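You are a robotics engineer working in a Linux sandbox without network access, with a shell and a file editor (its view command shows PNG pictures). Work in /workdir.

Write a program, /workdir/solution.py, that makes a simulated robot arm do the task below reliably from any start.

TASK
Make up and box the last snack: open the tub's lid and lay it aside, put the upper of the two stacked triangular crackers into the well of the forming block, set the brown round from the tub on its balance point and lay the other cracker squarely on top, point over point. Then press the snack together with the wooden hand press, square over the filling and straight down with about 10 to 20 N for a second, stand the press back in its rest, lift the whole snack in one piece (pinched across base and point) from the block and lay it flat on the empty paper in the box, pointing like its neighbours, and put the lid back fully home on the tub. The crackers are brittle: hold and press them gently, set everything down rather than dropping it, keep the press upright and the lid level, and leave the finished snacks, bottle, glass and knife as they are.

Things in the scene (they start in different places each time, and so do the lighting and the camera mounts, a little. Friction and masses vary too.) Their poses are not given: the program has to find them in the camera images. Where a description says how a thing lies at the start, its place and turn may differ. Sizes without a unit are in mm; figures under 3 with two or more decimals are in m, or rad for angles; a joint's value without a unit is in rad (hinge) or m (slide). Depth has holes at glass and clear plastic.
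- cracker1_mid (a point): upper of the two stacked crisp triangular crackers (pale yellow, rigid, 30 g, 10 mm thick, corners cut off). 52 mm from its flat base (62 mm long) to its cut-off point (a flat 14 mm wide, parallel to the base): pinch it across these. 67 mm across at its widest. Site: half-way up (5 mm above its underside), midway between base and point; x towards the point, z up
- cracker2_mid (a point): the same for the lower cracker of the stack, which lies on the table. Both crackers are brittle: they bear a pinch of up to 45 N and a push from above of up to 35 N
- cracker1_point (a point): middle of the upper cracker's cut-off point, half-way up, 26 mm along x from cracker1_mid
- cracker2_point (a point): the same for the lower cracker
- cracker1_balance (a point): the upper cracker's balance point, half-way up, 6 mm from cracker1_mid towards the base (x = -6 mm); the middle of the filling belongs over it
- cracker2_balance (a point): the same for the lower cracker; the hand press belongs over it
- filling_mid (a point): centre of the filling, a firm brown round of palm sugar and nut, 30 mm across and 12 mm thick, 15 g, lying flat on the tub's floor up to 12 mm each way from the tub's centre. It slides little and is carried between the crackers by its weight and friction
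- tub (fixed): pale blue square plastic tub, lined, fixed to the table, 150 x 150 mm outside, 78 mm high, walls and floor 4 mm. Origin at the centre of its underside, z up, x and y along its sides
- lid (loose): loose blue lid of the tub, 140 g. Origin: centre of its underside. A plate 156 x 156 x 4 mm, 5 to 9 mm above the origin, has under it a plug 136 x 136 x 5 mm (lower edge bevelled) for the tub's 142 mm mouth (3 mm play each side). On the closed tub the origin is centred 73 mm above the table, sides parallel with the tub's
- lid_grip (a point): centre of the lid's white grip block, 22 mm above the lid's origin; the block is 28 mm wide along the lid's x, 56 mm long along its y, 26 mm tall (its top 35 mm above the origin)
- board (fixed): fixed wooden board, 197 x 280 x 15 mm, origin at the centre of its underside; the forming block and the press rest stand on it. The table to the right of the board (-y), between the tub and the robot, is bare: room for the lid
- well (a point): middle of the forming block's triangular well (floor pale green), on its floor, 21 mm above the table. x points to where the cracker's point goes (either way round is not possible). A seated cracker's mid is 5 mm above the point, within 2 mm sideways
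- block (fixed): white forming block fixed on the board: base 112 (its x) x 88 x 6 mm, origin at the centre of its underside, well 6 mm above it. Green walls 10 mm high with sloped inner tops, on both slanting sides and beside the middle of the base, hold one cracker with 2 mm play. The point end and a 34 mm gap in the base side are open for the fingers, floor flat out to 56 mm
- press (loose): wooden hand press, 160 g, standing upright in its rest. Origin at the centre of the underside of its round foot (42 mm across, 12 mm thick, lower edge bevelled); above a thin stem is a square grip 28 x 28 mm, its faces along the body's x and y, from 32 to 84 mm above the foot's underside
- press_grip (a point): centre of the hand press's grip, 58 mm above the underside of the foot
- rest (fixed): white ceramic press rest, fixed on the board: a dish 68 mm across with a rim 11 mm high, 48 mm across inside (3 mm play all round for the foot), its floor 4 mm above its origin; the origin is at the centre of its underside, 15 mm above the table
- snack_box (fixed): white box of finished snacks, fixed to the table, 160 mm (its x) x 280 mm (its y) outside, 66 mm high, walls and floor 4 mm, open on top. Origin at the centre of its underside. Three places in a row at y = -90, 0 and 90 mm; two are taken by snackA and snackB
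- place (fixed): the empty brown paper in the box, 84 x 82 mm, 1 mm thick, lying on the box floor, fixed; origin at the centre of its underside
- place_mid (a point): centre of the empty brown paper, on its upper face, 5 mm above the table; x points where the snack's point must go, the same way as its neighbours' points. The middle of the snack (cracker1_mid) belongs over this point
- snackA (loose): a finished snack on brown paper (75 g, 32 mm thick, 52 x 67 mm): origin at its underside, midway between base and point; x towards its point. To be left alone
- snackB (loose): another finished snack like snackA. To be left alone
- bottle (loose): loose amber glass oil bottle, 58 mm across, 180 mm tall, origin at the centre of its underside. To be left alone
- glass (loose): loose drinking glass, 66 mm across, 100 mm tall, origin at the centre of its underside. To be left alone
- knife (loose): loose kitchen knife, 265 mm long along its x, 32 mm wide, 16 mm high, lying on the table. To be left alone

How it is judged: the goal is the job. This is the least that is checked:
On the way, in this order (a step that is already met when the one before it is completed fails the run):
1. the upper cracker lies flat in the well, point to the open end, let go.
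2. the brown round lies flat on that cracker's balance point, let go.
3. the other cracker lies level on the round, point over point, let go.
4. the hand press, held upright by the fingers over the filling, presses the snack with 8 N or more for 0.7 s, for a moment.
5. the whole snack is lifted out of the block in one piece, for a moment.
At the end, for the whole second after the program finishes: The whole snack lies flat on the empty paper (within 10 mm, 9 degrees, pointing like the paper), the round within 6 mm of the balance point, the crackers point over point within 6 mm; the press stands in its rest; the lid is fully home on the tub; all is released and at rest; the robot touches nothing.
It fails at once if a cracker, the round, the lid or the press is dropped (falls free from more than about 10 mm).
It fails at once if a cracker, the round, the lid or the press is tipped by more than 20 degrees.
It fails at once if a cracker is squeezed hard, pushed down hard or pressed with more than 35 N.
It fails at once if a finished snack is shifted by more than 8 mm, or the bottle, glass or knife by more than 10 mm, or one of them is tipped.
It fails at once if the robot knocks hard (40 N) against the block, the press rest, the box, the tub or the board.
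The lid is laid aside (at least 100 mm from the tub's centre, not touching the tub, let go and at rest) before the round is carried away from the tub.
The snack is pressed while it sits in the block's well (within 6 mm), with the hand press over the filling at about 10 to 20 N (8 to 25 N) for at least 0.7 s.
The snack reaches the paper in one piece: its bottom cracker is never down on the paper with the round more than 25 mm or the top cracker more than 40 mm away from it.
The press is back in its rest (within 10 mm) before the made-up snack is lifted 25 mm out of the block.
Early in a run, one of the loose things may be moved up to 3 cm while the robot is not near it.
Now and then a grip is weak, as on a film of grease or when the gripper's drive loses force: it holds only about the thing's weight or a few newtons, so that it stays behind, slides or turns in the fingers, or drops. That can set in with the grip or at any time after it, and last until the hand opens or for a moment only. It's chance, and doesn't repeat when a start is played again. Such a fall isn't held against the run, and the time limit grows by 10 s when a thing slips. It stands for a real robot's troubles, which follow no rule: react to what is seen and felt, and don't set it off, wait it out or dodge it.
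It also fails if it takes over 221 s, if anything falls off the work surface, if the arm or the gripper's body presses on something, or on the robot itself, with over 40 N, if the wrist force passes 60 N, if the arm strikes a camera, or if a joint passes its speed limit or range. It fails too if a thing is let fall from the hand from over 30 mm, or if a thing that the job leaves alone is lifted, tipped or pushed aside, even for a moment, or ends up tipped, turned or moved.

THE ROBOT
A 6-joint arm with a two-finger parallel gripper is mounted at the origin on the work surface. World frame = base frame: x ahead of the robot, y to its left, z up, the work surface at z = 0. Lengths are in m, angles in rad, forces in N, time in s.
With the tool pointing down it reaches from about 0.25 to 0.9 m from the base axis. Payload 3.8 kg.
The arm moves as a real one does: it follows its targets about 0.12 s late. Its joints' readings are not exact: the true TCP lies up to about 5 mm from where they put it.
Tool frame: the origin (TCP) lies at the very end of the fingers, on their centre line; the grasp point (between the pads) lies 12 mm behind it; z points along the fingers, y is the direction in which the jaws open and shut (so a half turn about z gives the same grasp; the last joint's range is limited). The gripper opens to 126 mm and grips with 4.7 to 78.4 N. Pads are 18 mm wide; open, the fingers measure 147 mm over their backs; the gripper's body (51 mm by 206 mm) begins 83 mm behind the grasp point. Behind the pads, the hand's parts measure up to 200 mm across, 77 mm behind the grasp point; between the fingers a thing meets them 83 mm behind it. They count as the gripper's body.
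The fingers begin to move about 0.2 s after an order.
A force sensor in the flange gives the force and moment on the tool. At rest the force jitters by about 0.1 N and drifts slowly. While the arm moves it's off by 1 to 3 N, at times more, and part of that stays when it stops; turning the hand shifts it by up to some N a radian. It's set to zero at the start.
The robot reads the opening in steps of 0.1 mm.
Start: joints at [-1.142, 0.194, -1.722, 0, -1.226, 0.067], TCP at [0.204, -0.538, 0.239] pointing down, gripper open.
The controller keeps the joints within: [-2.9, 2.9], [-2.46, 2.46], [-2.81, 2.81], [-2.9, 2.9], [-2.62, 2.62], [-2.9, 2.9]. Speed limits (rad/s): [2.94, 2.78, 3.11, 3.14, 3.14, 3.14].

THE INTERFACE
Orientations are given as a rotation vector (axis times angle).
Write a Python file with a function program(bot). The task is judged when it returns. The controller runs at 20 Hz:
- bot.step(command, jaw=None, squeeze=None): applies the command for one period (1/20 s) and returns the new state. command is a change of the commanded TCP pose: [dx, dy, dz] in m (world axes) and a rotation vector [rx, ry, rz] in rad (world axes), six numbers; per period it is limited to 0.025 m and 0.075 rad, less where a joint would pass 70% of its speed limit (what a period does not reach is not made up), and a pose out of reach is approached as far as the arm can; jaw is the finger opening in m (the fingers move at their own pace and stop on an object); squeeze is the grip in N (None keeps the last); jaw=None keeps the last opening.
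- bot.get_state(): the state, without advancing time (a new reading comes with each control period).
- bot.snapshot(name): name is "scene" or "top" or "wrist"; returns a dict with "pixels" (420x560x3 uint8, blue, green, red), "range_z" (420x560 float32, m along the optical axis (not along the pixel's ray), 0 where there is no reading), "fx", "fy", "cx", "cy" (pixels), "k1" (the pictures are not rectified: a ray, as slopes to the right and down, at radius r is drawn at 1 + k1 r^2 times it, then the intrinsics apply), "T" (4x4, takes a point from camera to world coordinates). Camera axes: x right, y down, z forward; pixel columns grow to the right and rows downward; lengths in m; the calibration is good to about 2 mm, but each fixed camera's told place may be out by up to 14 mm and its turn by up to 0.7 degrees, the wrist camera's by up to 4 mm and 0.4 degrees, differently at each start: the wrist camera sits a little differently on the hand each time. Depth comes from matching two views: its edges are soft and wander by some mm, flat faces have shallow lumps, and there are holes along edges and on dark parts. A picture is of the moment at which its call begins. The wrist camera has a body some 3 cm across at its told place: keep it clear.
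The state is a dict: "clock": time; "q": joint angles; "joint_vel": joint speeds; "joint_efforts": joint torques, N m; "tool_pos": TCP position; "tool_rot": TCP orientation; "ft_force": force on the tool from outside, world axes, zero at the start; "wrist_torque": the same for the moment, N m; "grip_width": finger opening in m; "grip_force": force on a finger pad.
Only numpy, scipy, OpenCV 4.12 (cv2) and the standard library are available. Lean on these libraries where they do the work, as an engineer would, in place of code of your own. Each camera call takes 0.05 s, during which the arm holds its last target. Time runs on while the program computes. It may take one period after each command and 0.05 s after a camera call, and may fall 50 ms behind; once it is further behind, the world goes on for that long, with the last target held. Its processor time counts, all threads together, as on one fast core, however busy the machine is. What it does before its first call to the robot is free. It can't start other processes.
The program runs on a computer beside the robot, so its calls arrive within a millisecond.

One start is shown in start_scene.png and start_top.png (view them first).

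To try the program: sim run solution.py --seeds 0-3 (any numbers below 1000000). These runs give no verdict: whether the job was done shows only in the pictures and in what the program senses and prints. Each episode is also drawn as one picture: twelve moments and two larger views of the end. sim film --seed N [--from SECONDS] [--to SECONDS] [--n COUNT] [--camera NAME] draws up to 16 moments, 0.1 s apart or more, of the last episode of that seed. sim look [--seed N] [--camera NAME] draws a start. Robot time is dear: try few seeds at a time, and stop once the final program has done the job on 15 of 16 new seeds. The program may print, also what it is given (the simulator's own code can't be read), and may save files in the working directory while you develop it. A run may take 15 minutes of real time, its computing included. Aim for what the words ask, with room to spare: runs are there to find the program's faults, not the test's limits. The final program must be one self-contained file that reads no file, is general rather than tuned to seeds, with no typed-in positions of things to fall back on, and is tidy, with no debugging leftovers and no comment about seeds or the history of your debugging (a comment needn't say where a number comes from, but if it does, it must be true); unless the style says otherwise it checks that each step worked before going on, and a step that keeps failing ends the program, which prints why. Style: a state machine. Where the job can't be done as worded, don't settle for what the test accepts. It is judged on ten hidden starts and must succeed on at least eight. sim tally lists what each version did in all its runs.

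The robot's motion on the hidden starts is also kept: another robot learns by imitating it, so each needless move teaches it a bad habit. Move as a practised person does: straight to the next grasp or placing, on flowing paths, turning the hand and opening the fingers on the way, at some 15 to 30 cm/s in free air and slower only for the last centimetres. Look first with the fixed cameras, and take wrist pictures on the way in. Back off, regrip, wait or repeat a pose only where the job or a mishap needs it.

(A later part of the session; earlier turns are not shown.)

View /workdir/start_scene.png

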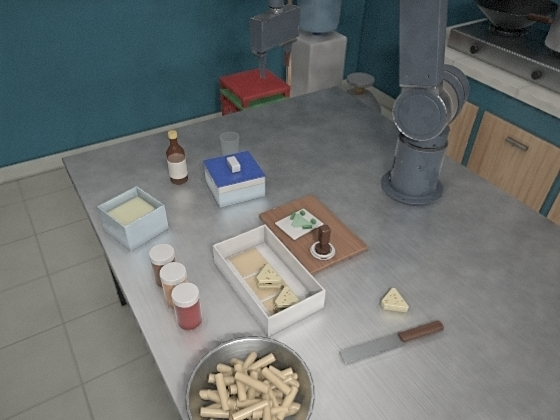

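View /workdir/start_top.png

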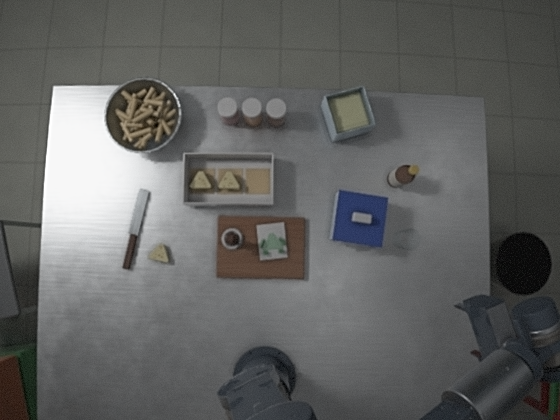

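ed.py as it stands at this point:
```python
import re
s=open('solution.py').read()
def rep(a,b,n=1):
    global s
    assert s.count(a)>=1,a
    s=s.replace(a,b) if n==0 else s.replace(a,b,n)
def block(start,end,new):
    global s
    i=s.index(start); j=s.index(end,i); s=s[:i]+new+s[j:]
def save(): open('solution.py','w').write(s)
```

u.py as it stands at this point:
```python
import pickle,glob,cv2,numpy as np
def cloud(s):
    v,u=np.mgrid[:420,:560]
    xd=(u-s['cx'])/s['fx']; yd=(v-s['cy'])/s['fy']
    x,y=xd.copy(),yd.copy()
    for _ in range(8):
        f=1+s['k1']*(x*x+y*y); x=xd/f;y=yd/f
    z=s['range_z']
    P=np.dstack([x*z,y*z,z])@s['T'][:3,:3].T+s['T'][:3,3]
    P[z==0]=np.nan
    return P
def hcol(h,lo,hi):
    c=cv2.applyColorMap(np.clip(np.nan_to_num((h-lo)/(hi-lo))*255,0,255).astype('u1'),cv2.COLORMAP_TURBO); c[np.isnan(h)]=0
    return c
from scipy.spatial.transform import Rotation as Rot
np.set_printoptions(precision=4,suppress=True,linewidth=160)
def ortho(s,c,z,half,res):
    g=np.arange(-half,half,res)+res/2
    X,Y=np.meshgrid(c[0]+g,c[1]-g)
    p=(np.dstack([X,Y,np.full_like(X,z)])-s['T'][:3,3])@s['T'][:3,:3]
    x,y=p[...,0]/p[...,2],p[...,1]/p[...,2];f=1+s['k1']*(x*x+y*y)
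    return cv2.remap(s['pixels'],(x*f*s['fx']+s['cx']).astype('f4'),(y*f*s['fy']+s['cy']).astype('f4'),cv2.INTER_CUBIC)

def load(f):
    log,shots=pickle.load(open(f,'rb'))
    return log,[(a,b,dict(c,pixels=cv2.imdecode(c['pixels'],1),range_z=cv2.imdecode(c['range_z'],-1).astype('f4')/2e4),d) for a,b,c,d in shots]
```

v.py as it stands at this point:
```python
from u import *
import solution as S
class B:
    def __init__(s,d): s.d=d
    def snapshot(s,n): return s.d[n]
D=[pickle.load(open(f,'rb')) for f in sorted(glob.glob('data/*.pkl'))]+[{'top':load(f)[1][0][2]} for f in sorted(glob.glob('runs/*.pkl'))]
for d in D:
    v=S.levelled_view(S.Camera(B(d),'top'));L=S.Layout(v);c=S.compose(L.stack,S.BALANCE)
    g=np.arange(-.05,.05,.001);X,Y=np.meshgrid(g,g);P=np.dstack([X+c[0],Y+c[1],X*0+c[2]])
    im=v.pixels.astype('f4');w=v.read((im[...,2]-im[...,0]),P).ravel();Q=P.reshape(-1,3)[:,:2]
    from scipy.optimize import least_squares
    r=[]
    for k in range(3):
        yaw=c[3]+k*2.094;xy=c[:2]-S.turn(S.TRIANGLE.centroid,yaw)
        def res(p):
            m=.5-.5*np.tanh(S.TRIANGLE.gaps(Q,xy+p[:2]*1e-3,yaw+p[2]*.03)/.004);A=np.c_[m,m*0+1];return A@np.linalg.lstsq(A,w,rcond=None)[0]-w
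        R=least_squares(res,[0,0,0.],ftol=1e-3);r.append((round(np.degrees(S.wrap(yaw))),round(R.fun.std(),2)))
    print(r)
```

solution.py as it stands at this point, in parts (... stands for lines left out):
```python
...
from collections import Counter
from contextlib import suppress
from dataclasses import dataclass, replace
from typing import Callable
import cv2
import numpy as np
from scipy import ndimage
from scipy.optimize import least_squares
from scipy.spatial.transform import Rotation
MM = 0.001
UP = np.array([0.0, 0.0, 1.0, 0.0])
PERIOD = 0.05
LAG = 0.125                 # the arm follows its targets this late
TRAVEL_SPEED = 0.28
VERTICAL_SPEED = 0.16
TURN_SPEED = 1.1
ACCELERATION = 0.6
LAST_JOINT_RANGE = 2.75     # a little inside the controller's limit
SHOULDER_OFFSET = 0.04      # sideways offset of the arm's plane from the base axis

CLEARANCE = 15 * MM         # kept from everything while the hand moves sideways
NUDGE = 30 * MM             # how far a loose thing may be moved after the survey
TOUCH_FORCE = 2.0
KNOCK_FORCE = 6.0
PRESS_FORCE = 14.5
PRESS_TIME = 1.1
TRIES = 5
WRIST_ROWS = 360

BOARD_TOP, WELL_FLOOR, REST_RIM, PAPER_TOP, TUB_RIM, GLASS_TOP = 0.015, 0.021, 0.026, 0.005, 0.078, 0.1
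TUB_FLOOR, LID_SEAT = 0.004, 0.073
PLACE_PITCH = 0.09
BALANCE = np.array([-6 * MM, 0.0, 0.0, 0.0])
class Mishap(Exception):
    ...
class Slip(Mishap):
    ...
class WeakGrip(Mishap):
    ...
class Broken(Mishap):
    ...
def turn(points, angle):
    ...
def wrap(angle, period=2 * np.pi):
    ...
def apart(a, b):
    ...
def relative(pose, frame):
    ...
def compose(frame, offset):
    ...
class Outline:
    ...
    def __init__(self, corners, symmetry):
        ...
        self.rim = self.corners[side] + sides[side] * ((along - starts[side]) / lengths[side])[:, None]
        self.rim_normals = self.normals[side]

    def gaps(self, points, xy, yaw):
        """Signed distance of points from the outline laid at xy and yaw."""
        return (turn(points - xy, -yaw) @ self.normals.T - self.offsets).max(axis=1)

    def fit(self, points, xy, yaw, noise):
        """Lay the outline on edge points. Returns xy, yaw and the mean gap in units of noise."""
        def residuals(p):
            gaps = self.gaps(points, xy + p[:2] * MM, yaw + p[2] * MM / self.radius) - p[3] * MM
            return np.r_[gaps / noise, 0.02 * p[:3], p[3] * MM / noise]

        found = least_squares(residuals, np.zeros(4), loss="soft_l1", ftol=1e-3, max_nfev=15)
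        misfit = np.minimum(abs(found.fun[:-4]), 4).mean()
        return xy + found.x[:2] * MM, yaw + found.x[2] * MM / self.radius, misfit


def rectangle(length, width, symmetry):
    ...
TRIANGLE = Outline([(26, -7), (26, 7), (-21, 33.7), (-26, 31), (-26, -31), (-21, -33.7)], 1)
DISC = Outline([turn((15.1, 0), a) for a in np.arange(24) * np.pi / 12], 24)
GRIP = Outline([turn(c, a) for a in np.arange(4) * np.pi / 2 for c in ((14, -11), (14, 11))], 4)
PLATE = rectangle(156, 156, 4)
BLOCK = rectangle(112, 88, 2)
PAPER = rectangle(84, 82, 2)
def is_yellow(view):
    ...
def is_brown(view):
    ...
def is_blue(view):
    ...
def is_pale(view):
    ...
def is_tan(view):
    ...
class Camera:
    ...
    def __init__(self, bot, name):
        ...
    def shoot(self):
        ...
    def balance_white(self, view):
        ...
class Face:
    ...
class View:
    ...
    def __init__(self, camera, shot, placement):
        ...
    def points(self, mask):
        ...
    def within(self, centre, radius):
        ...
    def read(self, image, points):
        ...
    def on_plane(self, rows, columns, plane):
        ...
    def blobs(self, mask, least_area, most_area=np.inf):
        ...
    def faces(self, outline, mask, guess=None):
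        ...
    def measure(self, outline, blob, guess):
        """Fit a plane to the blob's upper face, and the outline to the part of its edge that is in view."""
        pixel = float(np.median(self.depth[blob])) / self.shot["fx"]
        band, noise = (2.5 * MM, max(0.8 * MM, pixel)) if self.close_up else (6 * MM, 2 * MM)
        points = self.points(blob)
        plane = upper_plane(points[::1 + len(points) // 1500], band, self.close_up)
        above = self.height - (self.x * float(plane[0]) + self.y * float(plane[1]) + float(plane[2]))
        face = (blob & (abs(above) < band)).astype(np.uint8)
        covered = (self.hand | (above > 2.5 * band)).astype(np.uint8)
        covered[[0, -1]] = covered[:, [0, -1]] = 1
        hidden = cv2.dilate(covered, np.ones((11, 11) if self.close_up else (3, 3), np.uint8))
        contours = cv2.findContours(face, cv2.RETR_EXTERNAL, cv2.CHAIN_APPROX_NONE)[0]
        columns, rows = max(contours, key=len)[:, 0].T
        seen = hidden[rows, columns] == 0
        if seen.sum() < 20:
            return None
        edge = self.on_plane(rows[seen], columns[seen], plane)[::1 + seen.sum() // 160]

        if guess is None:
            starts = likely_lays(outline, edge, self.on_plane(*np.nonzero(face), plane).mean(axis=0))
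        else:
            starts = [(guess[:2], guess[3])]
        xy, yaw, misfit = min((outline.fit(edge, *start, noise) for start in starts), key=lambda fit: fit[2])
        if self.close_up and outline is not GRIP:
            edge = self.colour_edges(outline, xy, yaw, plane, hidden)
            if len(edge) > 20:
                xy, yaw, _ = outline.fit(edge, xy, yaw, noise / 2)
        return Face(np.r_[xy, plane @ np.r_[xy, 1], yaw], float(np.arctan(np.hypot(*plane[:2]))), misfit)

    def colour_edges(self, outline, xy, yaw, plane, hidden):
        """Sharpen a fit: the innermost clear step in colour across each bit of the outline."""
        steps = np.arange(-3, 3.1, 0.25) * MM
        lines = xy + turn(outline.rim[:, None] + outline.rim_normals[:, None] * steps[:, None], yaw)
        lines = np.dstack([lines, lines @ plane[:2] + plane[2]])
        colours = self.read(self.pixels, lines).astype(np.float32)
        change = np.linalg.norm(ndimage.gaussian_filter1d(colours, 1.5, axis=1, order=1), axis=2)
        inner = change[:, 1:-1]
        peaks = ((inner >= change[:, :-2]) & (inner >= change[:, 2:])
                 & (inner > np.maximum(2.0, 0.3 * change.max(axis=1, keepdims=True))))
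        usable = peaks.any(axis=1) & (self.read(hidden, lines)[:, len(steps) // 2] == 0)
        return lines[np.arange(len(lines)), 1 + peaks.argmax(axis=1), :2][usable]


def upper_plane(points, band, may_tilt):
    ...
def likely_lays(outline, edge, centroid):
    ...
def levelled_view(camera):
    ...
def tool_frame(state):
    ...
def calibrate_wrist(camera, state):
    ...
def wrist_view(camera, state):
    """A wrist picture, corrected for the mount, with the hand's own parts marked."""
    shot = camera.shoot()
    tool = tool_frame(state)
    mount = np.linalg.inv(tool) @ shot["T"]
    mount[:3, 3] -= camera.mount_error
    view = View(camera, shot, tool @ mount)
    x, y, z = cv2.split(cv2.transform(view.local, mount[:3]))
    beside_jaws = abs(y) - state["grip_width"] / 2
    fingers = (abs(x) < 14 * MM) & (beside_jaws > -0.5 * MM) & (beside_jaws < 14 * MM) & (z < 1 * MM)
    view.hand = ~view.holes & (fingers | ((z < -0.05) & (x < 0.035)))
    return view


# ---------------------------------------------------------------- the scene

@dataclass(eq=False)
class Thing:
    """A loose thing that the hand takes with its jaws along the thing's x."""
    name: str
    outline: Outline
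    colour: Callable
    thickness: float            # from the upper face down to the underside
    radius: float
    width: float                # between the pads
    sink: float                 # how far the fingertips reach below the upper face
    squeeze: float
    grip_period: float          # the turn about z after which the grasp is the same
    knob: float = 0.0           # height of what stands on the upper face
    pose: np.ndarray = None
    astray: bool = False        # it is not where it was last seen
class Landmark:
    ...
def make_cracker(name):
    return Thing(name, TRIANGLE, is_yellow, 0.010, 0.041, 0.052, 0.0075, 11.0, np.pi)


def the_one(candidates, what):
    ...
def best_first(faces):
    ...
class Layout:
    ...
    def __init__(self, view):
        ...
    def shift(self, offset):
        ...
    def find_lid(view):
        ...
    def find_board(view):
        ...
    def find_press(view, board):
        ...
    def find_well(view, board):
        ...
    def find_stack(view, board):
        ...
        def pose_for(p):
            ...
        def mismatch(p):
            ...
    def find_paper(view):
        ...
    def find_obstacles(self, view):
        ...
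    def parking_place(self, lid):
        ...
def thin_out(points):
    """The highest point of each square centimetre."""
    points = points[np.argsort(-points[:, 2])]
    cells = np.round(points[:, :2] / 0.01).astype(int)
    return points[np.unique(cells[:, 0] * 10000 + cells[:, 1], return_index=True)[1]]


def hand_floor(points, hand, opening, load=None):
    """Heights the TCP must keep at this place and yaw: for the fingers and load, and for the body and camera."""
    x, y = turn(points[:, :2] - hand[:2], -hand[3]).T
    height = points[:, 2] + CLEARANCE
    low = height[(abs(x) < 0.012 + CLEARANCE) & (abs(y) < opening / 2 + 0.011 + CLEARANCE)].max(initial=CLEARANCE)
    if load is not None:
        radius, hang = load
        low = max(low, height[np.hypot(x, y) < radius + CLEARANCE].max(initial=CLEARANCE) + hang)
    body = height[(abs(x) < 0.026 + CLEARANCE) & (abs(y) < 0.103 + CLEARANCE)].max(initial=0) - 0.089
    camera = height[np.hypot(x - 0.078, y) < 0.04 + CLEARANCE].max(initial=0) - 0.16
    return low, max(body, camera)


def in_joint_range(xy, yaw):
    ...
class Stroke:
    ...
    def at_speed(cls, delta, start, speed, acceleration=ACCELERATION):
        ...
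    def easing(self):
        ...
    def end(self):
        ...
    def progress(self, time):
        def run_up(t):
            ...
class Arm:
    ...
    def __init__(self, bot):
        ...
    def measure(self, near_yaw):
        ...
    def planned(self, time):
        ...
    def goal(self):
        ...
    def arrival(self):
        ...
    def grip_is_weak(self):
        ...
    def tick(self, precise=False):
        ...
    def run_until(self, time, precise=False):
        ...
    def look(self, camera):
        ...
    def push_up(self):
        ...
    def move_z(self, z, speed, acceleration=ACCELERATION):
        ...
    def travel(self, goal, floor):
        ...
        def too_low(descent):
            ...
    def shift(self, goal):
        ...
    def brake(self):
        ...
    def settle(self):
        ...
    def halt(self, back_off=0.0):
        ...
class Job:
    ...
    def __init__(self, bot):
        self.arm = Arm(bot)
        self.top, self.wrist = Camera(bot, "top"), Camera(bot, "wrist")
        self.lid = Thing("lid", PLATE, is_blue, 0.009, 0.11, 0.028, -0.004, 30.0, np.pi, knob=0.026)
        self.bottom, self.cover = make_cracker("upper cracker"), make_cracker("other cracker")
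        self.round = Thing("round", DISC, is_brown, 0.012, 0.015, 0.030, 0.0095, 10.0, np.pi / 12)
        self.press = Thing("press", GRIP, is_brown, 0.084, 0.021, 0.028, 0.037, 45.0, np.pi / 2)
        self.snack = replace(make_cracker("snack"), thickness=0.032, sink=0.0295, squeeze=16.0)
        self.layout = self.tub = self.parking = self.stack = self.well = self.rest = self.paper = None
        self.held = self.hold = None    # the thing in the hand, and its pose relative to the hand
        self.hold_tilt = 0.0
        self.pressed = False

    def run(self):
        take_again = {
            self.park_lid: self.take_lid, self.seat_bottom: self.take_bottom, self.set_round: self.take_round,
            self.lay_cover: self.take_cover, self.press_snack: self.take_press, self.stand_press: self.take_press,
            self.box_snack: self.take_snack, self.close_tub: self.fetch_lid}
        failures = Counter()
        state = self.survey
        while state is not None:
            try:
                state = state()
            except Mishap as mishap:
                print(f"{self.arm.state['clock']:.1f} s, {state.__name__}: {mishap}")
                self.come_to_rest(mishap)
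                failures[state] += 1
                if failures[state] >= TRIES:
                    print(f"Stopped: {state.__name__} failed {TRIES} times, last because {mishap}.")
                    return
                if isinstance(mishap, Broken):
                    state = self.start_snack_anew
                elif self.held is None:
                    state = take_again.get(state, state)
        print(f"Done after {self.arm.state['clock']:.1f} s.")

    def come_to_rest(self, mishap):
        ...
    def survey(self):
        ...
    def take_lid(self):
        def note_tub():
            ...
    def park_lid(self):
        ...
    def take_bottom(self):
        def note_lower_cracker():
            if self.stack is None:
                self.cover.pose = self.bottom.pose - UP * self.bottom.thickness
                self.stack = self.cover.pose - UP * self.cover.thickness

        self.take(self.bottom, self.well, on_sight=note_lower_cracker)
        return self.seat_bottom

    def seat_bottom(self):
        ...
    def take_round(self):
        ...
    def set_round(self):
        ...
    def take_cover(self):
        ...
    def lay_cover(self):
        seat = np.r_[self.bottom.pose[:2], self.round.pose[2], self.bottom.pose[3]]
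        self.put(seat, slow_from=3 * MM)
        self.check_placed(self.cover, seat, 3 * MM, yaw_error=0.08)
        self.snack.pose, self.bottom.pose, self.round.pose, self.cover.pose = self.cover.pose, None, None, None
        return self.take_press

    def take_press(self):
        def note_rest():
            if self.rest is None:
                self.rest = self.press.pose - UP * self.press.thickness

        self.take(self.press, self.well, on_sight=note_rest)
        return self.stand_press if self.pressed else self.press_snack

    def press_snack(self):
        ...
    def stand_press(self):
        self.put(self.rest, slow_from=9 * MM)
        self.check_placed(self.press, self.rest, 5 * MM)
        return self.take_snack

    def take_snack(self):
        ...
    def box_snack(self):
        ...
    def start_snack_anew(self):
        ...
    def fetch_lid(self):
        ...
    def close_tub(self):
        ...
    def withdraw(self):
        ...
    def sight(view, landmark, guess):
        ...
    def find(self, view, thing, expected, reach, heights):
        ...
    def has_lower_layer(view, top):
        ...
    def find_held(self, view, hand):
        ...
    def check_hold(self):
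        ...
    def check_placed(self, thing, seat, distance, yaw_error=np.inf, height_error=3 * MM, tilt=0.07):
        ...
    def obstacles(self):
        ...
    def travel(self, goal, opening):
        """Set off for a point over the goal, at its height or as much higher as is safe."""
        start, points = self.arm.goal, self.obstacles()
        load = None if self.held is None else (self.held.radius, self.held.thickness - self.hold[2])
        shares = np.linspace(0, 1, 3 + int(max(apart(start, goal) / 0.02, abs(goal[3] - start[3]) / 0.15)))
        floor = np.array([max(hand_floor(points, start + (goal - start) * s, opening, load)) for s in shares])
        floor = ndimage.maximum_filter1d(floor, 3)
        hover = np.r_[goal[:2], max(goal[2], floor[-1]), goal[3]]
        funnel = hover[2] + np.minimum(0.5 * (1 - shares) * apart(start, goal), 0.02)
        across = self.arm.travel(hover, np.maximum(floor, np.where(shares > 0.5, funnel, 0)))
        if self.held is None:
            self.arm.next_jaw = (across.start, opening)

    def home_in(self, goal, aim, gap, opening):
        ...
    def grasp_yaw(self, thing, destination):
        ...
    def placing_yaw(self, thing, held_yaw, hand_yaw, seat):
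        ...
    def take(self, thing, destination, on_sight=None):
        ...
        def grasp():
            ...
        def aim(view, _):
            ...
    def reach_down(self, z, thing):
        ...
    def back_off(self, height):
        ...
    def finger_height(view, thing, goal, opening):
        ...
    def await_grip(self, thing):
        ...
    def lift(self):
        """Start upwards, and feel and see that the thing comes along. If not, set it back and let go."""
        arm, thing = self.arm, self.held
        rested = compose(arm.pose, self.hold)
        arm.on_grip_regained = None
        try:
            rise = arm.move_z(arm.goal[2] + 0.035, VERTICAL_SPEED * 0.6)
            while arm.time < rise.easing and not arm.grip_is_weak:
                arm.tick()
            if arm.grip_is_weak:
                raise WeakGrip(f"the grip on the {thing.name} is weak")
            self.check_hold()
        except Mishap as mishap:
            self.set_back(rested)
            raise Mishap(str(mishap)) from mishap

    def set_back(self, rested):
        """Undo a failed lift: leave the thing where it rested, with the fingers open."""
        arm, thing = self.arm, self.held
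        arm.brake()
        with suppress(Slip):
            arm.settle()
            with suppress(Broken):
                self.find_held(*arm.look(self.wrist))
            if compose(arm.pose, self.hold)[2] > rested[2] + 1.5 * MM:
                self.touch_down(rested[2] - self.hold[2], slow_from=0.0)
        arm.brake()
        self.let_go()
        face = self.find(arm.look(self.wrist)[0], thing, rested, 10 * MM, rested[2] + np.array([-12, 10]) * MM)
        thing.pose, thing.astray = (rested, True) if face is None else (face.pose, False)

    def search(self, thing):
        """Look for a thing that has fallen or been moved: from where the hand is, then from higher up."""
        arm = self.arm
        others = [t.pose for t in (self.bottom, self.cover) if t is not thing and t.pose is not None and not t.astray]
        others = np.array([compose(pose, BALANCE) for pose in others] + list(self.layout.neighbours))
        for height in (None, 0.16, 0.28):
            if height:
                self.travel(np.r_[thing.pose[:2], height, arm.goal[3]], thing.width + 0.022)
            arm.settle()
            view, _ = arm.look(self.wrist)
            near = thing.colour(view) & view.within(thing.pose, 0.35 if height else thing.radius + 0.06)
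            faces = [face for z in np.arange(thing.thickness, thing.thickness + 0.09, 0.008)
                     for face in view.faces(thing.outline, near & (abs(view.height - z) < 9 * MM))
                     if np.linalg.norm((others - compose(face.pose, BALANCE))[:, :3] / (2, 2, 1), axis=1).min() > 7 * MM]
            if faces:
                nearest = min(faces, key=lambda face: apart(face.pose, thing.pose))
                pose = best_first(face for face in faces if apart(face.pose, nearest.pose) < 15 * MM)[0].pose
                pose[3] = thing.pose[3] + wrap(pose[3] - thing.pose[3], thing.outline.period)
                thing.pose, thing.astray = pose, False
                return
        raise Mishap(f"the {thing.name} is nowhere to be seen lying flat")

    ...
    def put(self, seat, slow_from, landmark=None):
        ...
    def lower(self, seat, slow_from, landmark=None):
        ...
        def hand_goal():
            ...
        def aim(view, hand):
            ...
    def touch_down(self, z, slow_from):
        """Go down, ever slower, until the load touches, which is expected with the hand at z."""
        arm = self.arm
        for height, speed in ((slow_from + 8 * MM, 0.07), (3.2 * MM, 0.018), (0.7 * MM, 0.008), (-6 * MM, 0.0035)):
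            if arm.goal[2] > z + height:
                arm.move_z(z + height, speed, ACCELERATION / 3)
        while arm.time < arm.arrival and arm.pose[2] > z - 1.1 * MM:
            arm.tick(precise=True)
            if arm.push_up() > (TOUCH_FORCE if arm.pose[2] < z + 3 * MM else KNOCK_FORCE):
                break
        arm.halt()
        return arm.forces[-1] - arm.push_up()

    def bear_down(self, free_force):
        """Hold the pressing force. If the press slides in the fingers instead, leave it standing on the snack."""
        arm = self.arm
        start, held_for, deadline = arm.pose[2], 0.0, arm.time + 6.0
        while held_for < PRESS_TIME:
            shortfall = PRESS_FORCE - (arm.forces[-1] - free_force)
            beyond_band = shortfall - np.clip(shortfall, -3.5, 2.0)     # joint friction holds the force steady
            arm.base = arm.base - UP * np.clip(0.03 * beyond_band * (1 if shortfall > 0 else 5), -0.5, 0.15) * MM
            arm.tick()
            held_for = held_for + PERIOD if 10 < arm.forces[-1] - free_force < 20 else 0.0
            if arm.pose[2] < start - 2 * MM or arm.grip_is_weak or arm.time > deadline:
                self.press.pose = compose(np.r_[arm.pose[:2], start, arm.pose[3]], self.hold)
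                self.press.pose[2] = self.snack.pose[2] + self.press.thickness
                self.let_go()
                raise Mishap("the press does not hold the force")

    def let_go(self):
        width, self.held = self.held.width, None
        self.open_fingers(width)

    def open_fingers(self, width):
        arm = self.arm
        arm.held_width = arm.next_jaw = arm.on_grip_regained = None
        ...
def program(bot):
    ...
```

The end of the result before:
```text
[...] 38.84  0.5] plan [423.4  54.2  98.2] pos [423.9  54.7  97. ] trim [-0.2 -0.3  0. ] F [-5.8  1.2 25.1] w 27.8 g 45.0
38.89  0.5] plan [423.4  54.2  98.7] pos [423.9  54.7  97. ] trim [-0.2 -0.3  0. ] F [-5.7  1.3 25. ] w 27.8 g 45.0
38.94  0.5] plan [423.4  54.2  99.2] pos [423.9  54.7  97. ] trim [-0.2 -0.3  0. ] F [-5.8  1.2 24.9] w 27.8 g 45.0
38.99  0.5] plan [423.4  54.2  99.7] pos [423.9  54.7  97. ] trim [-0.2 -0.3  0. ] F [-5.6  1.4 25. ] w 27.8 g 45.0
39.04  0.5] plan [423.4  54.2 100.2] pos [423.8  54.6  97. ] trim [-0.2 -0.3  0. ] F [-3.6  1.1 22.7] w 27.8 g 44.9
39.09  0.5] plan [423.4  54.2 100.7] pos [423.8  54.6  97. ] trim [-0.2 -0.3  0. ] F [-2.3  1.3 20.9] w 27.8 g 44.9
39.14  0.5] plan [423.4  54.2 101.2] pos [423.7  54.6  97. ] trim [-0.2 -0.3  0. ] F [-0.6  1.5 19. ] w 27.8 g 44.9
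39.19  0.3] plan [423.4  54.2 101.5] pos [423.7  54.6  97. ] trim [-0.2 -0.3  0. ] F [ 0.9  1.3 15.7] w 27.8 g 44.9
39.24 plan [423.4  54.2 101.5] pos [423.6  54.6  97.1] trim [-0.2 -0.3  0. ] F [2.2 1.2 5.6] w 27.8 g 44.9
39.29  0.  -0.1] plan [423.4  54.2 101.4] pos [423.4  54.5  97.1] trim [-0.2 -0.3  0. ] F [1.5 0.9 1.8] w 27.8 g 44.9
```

```bash
cd /workdir; cat > e4.py <<'E'
from ed import *
block("    def bear_down(","            if arm.pose[2] < start - 2",'''    def bear_down(self, free_force):
        """Press for a second. If the press slides in the fingers instead, leave it standing on the snack."""
        arm = self.arm
        least, enough, most = PRESS_FORCES
        start, held_for, deadline = arm.pose[2], 0.0, arm.time + 6.0
        pushing = True
        while held_for < PRESS_TIME:
            force = arm.forces[-1] - free_force
            pushing = force < (enough if pushing else least)
            if pushing:
                arm.base[2] -= 0.15 * MM
            elif force > most:
                arm.base[2] += 0.3 * MM
            else:
                arm.base[2] = arm.pose[2]       # with the target where the arm is, joint friction holds the force
            held_for = held_for + PERIOD if least < force < most else 0.0
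            arm.tick()
''')
rep("PRESS_FORCE = 14.5","PRESS_FORCES = (10.5, 12.0, 20.0)   # least, enough to stop pushing, most")
block("        if self.close_up and outline is not GRIP:","        return Face(",'''        if self.close_up:
            edge = self.walls(xy, plane) if outline is GRIP else self.colour_edges(outline, xy, yaw, plane, hidden)
            if len(edge) > 20:
                xy, yaw, _ = outline.fit(edge, xy, yaw, noise / 2, true_size=outline is GRIP)
''')
rep('''    def colour_edges(''','''    def walls(self, xy, plane):
        """Points on the upright sides of the press's grip, whose top is too rounded for a sharp outline."""
        depth = float(plane @ np.r_[xy, 1]) - self.height
        clear_of_hand = cv2.dilate(self.hand.astype(np.uint8), np.ones((7, 7), np.uint8)) == 0
        points = self.points(is_brown(self) & self.within(xy, 0.022) & (depth > 0.008) & (depth < 0.042) & clear_of_hand)
        return points[::1 + len(points) // 200, :2]

    def colour_edges(''')
rep('''    def fit(self, points, xy, yaw, noise):
        """Lay the outline on edge points. Returns xy, yaw and the mean gap in units of noise."""''','''    def fit(self, points, xy, yaw, noise, true_size=False):
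        """Lay the outline on edge points. Returns xy, yaw and the mean gap in units of noise.

        Soft edges make a thing look a little larger or smaller, so the outline may swell unless `true_size`.
        """
        swell = 0.0 if true_size else MM
''')
rep("self.radius) - p[3] * MM\n","self.radius) - p[3] * swell\n")
rep("0.02 * p[:3], p[3] * MM / noise]","0.3 * p[:3] if true_size else 0.02 * p[:3], p[3] * MM / noise]")
# load outline
rep("    radius: float\n","")
rep("    knob: float = 0.0           # height of what stands on the upper face\n","    knob: float = 0.0           # height of what stands on the upper face\n    flare: float = 0.0          # how much farther out than the upper face it reaches lower down\n")
rep("0.010, 0.041, 0.052","0.010, 0.052"); rep("0.009, 0.11, 0.028","0.009, 0.028"); rep("0.012, 0.015, 0.030","0.012, 0.030")
rep("0.084, 0.021, 0.028, 0.037, 45.0, np.pi / 2)","0.084, 0.028, 0.037, 45.0, np.pi / 2, flare=0.007)")
rep("thing.radius + 0.06","thing.outline.radius + 0.07")
block("def hand_floor(","    body = height[",'''def hand_floor(points, hand, opening, load=None, hold=None):
    """Heights the TCP must keep at this place and yaw: for the fingers and load, and for the body and camera."""
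    local = turn(points[:, :2] - hand[:2], -hand[3])
    near = np.hypot(*local.T) < 0.15
    local, height = local[near], points[near, 2] + CLEARANCE
    x, y = local.T
    low = height[(abs(x) < 0.012 + CLEARANCE) & (abs(y) < opening / 2 + 0.011 + CLEARANCE)].max(initial=CLEARANCE)
    if load is not None:
        under = load.outline.gaps(local, hold[:2], hold[3]) < load.flare + CLEARANCE
        low = max(low, height[under].max(initial=CLEARANCE) + load.thickness - hold[2])
''')
rep("        load = None if self.held is None else (self.held.radius, self.held.thickness - self.hold[2])\n","")
rep("floor = np.array([max(hand_floor(points, start + (goal - start) * s, opening, load)) for s in shares])","floor = [max(hand_floor(points, start + (goal - start) * s, opening, self.held, self.hold)) for s in shares]")
rep('''            rise = arm.move_z(arm.goal[2] + 0.035, VERTICAL_SPEED * 0.6)
            while arm.time < rise.easing and not arm.grip_is_weak:''','''            rise = arm.move_z(arm.goal[2] + 0.04, 0.1)
            while arm.time < rise.easing - 1.5 * PERIOD and not arm.grip_is_weak:''')
rep('''slow_from=0.0)
''','''slow_from=0.0)
                arm.halt(back_off=1.5 * MM)
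''')
rep('''        while arm.time < arm.arrival and arm.pose[2] > z - 1.1 * MM:
''','''        while arm.time < arm.arrival and arm.pose[2] > z - (0 if arm.grip_is_weak else 1.1 * MM):
''')
save()
E
python3 e4.py; cat > v.py <<'E'
from u import *
import solution as S
class B:
    def __init__(s,d): s.d=d
    def snapshot(s,n): return s.d[n]
for f in sorted(glob.glob('runs/*.pkl')):
    log,shots=load(f); b=B({'wrist':shots[1][2]}); w=S.Camera(b,'wrist'); S.calibrate_wrist(w,shots[1][3]); out=[]
    for tag,n,s,st in shots:
        if 'press' in tag and st['grip_width']<.055:
            b.d['wrist']=s; v=S.wrist_view(w,st); T=S.tool_frame(st); hand=np.r_[T[:3,3],np.arctan2(T[1,0],T[0,0])]; g=hand+[0,0,.037,0]
            F=v.faces(S.GRIP,S.is_brown(v)&(abs(v.height-g[2])<.008)&v.within(g,.028),g)
            if F: r=S.relative(F[0].pose,hand); out.append('%.1f,%.1f,%.0f'%(r[0]*1e3,r[1]*1e3,r[3]*57.3))
    print(f[5:15],' | '.join(out))
E
python3 v.py
```

```text
r224001405 -1.4,-0.9,2 | -1.4,2.2,2 | -1.4,-0.9,1 | -1.3,-0.9,0 | -1.5,2.3,2 | -1.3,-1.3,1 | -1.4,2.3,2 | -1.5,-0.3,2
r224030146 -1.3,0.2,-2 | -1.3,-0.8,-1 | -1.2,-1.2,-1 | -1.2,-1.1,-1 | -1.3,-0.9,-1 | -1.2,-1.2,-1 | -1.2,-1.1,-0 | -1.2,0.2,-1
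r224047509 -1.8,0.5,-2 | -1.8,2.3,1 | -2.0,1.7,-1 | -1.9,2.4,1 | -1.7,2.3,-1 | -2.0,-1.8,-3 | -1.9,2.5,-0 | -1.7,0.3,-2
r224050545 -2.2,-0.6,0 | -2.2,2.1,2 | -2.0,-1.3,-1 | -2.1,-0.7,-0 | -2.2,2.1,1 | -2.0,2.2,1 | -2.1,2.4,2 | -2.3,-0.3,-1
r224175008 -2.3,-0.4,1 | -2.2,2.2,1 | -2.2,-1.3,-1 | -2.3,-1.1,0 | -2.2,2.8,1 | -2.2,2.9,1 | -2.2,-0.7,-0 | -2.4,0.1,-1
r224202839 -2.1,-0.5,-1 | -2.0,2.7,2 | -2.0,2.6,3 | -1.9,-1.0,-0 | -2.0,2.9,1 | -1.9,-1.1,-0 | -2.0,2.2,1 | -1.9,-0.2,0
```

```bash
cd /workdir; cat > e5.py <<'E'
from ed import *
block("    def fit(self, points","        def residuals(p):",'''    def fit(self, points, xy, yaw, noise):
        """Lay the outline on edge points. Returns xy, yaw and the mean gap in units of noise.

        Soft edges make a thing look a little larger or smaller, so the outline may swell a little.
        """
''')
rep("p[3] * swell\n","p[3] * MM\n")
rep("0.3 * p[:3] if true_size else 0.02 * p[:3]","0.02 * p[:3]")
block("        if self.close_up:\n            edge = self.walls","        return Face(",'''        if self.close_up and outline is GRIP:
            xy = xy + self.wall_offset(xy, yaw, plane)
        elif self.close_up:
            edge = self.colour_edges(outline, xy, yaw, plane, hidden)
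            if len(edge) > 20:
                xy, yaw, _ = outline.fit(edge, xy, yaw, noise / 2)
''')
block("    def walls(","    def colour_edges",'''    def wall_offset(self, xy, yaw, plane):
        """Sharpen the fit of the press's rounded top: how far out its side that faces the camera really stands."""
        facing = max(yaw + np.arange(4) * np.pi / 2, key=lambda angle: turn(self.origin[:2] - xy, -angle)[0])
        depth = float(plane @ np.r_[xy, 1]) - self.height
        points = self.points(self.within(xy, 0.022) & (depth > 0.008) & (depth < 0.042) & ~self.hand)
        out, across = turn(points[:, :2] - xy, -facing).T
        wall = out[(abs(across) < 7 * MM) & (out > 8 * MM)]
        return turn((np.median(wall) - GRIP.corners.max() if len(wall) > 50 else 0.0, 0.0), facing)

''')
save()
E
python3 e5.py; cat >> v.py <<'E'
    tag,n,s,st=[x for x in shots if x[0]=='take_press'][1]
    b.d['wrist']=s; v=S.wrist_view(w,st); T=S.tool_frame(st); hand=np.r_[T[:3,3],np.arctan2(T[1,0],T[0,0])]
    from scipy.optimize import least_squares
    P=v.points(S.is_pale(v)&v.within(hand,.04)&(v.height>.022)&(v.height<.03)&~v.hand);P=P[P[:,2]>np.percentile(P[:,2],60)]
    R=least_squares(lambda p:(np.hypot(*(P[:,:2]-p[:2]).T)-p[2])*1e3,[*hand[:2],.03],loss='soft_l1')
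    print('    ring',S.relative(np.r_[R.x[:2],0,0],hand)[:2]*1e3,R.x[2])
E
python3 v.py
```

```text
r224001405 -1.3,-0.2,2 | -1.4,2.1,3 | -1.3,-0.1,1 | -1.3,0.3,3 | -1.5,2.8,6 | -1.2,0.0,2 | -1.4,2.2,2 | -1.4,0.9,3
    ring [-2.6898 -0.5608] 0.026891421998860424
r224030146 -1.1,1.2,-0 | -1.2,-0.3,-0 | -1.2,-1.1,-1 | -1.2,-0.8,-0 | -1.2,-1.1,-0 | -1.1,-1.9,1 | -1.1,-1.8,0 | -1.1,1.2,2
    ring [-0.9328  0.1133] 0.027075610921473297
r224047509 -1.6,1.9,-3 | -1.7,1.9,-0 | -1.8,1.9,1 | -1.8,2.3,0 | -1.6,2.5,0 | -1.8,0.6,-2 | -1.8,2.4,-1 | -1.5,1.5,1
    ring [-0.9812  1.0771] 0.02735685808669798
r224050545 -2.0,0.6,1 | -2.0,-0.1,4 | -1.9,-0.4,1 | -2.0,-0.3,2 | -2.1,1.5,1 | -1.9,0.8,2 | -2.0,1.7,2 | -2.2,1.0,2
    ring [-1.5309  0.1931] 0.02736684311624595
r224175008 -2.1,0.5,-0 | -2.1,2.2,-0 | -2.2,-0.1,-1 | -2.2,-0.6,3 | -2.1,2.2,-0 | -2.1,1.4,1 | -2.1,-1.5,1 | -2.3,1.0,2
    ring [-1.8791  0.4351] 0.027049484883180184
r224202839 -1.9,0.9,-0 | -1.9,2.4,2 | -1.8,1.8,-0 | -1.9,0.5,2 | -1.8,2.4,1 | -1.8,0.5,-2 | -1.9,2.0,1 | -1.8,1.2,-1
    ring [-1.4062  0.08  ] 0.02760592732868698
```

```bash
cd /workdir; cat > e6.py <<'E'
from ed import *
block("        wall = out[","    def colour_edges",'''        middle = out[(abs(across) < 7 * MM) & (out > 8 * MM)]
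        if len(middle) < 50:
            return np.zeros(2)
        wall = np.median(middle)
        return turn((wall - GRIP.corners.max(), np.percentile(across[out > wall - 1.5 * MM], [5, 95]).mean()), facing)

''')
rep("how far out its side that faces the camera really stands.","how far off it the side that faces the camera stands.")
save()
E
python3 e6.py; python3 v.py
```

```text
r224001405 -1.3,0.1,2 | -1.3,0.8,3 | -1.3,0.8,1 | -1.4,0.9,3 | -1.4,1.1,6 | -1.3,0.6,2 | -1.3,1.0,2 | -1.4,0.9,3
    ring [-2.6898 -0.5608] 0.026891421998860424
r224030146 -1.1,1.4,-0 | -1.2,0.9,-0 | -1.2,0.6,-1 | -1.1,0.8,-0 | -1.2,1.0,-0 | -1.1,0.9,1 | -1.1,0.6,0 | -1.1,1.2,2
    ring [-0.9328  0.1133] 0.027075610921473297
r224047509 -1.6,1.3,-3 | -1.7,0.9,-0 | -1.8,0.5,1 | -1.7,0.8,0 | -1.6,0.8,0 | -1.8,0.5,-2 | -1.8,0.7,-1 | -1.5,0.9,1
    ring [-0.9812  1.0771] 0.02735685808669798
r224050545 -2.0,0.5,1 | -2.1,0.8,4 | -1.9,0.6,1 | -2.0,0.7,2 | -2.1,0.8,1 | -1.9,0.7,2 | -2.0,0.6,2 | -2.2,0.7,2
    ring [-1.5309  0.1931] 0.02736684311624595
r224175008 -2.1,0.6,-0 | -2.1,1.2,-0 | -2.2,0.7,-1 | -2.3,1.0,3 | -2.1,1.2,-0 | -2.1,0.9,1 | -2.2,1.2,1 | -2.3,1.2,2
    ring [-1.8791  0.4351] 0.027049484883180184
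r224202839 -1.9,0.5,-0 | -1.9,1.1,2 | -1.8,0.3,-0 | -1.9,0.8,2 | -1.8,0.9,1 | -1.8,0.6,-2 | -1.9,0.8,1 | -1.8,0.4,-1
    ring [-1.4062  0.08  ] 0.02760592732868698
```

```bash
cd /workdir; cat > inj.py <<'E'

_done=set()
def _once(name,fn):
    g=getattr(Job,name)
    def h(self):
        if name not in _done:
            _done.add(name); self.arm.bot.tag='inj_'+name; _notes.append('== inject '+name); return fn(self,g)
        return g(self)
    h.__name__=name; setattr(Job,name,h)
def _stray(self,seat):
    t=self.held; self.put(seat,slow_from=3*MM); self.arm.move_z(self.arm.goal[2]+.07,.16); self.arm.settle()
    t.pose=t.pose+[.03,-.04,.05,.5]; t.astray=True; raise Mishap('staged fall')
def _b(self,g): _stray(self,self.stack+[-.09,-.03,0,.6])
def _r(self,g): _stray(self,np.r_[self.well[0]-.085,(self.well[1]+self.press.pose[1])/2,self.well[2]-.006,0])
def _p(self,g):
    self.arm.on_grip_regained=None; self.arm.squeeze=4.7; return g(self)
def _s(self,g):
    self.snack.sink=.0075; o=Job.has_lower_layer; Job.has_lower_layer=staticmethod(lambda v,t:True)
    r=g(self); Job.has_lower_layer=staticmethod(o); self.snack.sink=.0295; return r
_once('seat_bottom',_b);_once('set_round',_r);_once('press_snack',_p);_once('take_snack',_s)
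E
rm runs/*; cat solution.py dbg_tail.py inj.py > dbg.py; sim run dbg.py --seeds 14-15; cat $(ls runs/*.txt | head -1) | grep -v "^[0-9.]* *find.*tilt 0.0[0-4]"
```

```text
seed 14: ran (95.62 s, 0.47 s of it while the program computed)
  peaks (forces smoothed over 0.04 s; joint_speed as a share of its limit): {'wrist_N': 43.25, 'joint_speed': 0.28}
  printed:
    16.5 s, seat_bottom: staged fall
    32.1 s, set_round: staged fall
    52.4 s, press_snack: the press does not hold the force
    55.5 s, take_press: the grip on the press is weak
    68.7 s, box_snack: the snack's lower cracker is not in the hand
    85.3 s, take_round: the fingers closed to 40.9 mm on the round
    86.5 s, take_round: a finger met something beside the round
    89.4 s, take_round: the fingers closed to 40.7 mm on the round
    90.7 s, take_round: a finger met something beside the round
    93.6 s, take_round: the fingers closed to 40.9 mm on the round
    Stopped: take_round failed 5 times, last because the fingers closed to 40.9 mm on the round.
    /workdir/runs/r224617643
    F: park_lid 18 inj_seat_bottom 16 seat_bottom 12 take_round 52 inj_set_round 10 set_round 13 lay_cover 12 take_press 29 press_snack 13 stand_press 8 box_snack 12
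seed 15: ran (115.93 s, 0.68 s of it while the program computed)
  peaks (forces smoothed over 0.04 s; joint_speed as a share of its limit): {'wrist_N': 15.79, 'joint_speed': 0.37}
  printed:
    15.4 s, seat_bottom: staged fall
    30.9 s, set_round: staged fall
    49.6 s, press_snack: the press does not hold the force
    62.1 s, box_snack: the snack's lower cracker is not in the hand
    Done after 114.2 s.
    /workdir/runs/r224742087
    F: park_lid 10 take_bottom 13 inj_seat_bottom 12 seat_bottom 12 inj_set_round 15 set_round 11 lay_cover 14 press_snack 16 stand_press 11 box_snack 17
seed 14 drawn, picture: /workdir/pics/film_27_14.png
seed 15 drawn, picture: /workdir/pics/film_27_15.png
2 run
0.0 == survey
0.2 == take_lid
4.16   await_grip w 27.8 F 30.0 hold(-0.1 0.0 -3.1 270.3) err (-0.6 0.6 -1.0 0.0)
4.5 == park_lid
7.86   touch_down dz 0.5 push 12.1 err (-0.6 0.3 0.4 0.0)
8.16   check_placed (0.6 -0.2 0.5 0.0)
8.2 == take_bottom
12.36   await_grip w 51.9 F 11.0 hold(-1.4 0.0 8.5 89.8) err (-1.4 -1.5 -1.0 0.0)
== inject seat_bottom
15.36   touch_down dz 0.1 push 8.1 err (-0.1 0.1 1.3 0.0)
!!! 16.5 s, seat_bottom: staged fall
16.9 == take_bottom
18.77   await_grip w 51.7 F 11.0 hold(0.2 0.0 7.1 89.4) err (-0.3 -0.1 0.5 0.0)
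19.1 == seat_bottom
        sight forming block(442.7 -56.6 20.4 8.5) d(2.5 2.3 -0.6 -0.1)
        sight forming block(442.2 -56.9 20.2 9.0) d(-0.5 -0.3 -0.1 0.6)
23.22   touch_down dz 0.1 push 7.5 err (0.0 0.3 0.8 0.0)
23.52   check_placed (0.2 0.4 0.1 0.4)
23.5 == take_round
26.92   await_grip w 29.5 F 10.0 hold(-1.0 0.0 8.9 80.5) err (1.2 -1.0 0.5 -0.0)
== inject set_round
30.97   touch_down dz 0.1 push 7.6 err (-0.5 0.5 0.6 0.1)
!!! 32.1 s, set_round: staged fall
32.5 == take_round
34.62   await_grip w 29.5 F 10.0 hold(0.8 0.0 9.3 126.2) err (-0.3 0.2 0.3 -0.0)
35.0 == set_round
37.12   touch_down dz -0.2 push 4.8 err (-1.4 -0.1 -0.1 -0.0)
37.42   check_placed (-2.1 0.4 -0.2 21.3)
37.4 == take_cover
40.87   await_grip w 51.7 F 11.0 hold(0.3 0.0 7.6 89.9) err (0.5 0.5 -0.0 0.0)
41.2 == lay_cover
44.72   touch_down dz 0.1 push 7.8 err (-0.4 0.0 0.7 0.0)
45.02   check_placed (-0.6 -0.2 0.2 -0.3)
45.0 == take_press
48.02   await_grip w 27.9 F 44.5 hold(0.1 0.0 37.4 88.3) err (-1.1 -0.3 -0.5 0.0)
== inject press_snack
48.4 == press_snack
51.02   touch_down dz -0.7 push 5.1 err (0.0 0.0 0.7 0.0)
!!! 52.4 s, press_snack: the press does not hold the force
52.8 == take_press
53.62   await_grip w 27.8 F 44.9 hold(-2.5 0.0 36.9 88.7) err (0.9 -0.8 -0.6 -0.0)
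55.22   touch_down dz -0.0 push 14.0 err (-0.9 0.0 0.8 0.0)
!!! 55.5 s, take_press: the grip on the press is weak
56.0 == take_press
56.82   await_grip w 27.8 F 44.9 hold(1.5 0.0 37.0 93.1) err (-0.8 0.4 0.0 -0.0)
57.2 == press_snack
59.27   touch_down dz -0.6 push 2.8 err (-0.0 -0.1 0.7 -0.0)
60.9 == stand_press
63.67   touch_down dz 0.1 push 3.8 err (0.0 -0.1 0.8 0.0)
63.97   check_placed (-0.3 -0.1 0.0 2.2)
== inject take_snack
64.0 == take_snack
66.97   await_grip w 51.7 F 16.0 hold(-0.1 0.0 7.5 89.8) err (-0.7 -0.1 -0.0 0.0)
67.3 == box_snack
!!! 68.7 s, box_snack: the snack's lower cracker is not in the hand
72.17   touch_down dz 0.1 push 2.2 err (-0.4 -0.9 0.2 -0.1)
72.47   check_placed (-0.5 -1.0 0.0 -0.2)
72.5 == take_bottom
77.42   await_grip w 51.7 F 11.0 hold(-0.3 0.0 7.2 89.7) err (-0.4 0.0 0.3 0.1)
77.8 == seat_bottom
        sight forming block(442.2 -56.7 20.2 8.9) d(-0.1 0.3 -0.0 -0.1)
        sight forming block(442.2 -56.8 20.3 8.8) d(0.1 -0.1 0.1 -0.1)
80.07   touch_down dz 0.1 push 3.8 err (-0.5 -0.3 0.4 -0.0)
80.37   check_placed (-0.5 -0.1 0.0 0.7)
80.4 == take_round
!!! 85.3 s, take_round: the fingers closed to 40.9 mm on the round
85.7 == take_round
!!! 86.5 s, take_round: a finger met something beside the round
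86.9 == take_round
!!! 89.4 s, take_round: the fingers closed to 40.7 mm on the round
89.8 == take_round
!!! 90.7 s, take_round: a finger met something beside the round
91.1 == take_round
!!! 93.6 s, take_round: the fingers closed to 40.9 mm on the round
!!! Stopped: take_round failed 5 times, last because the fingers closed to 40.9 mm on the round.
```

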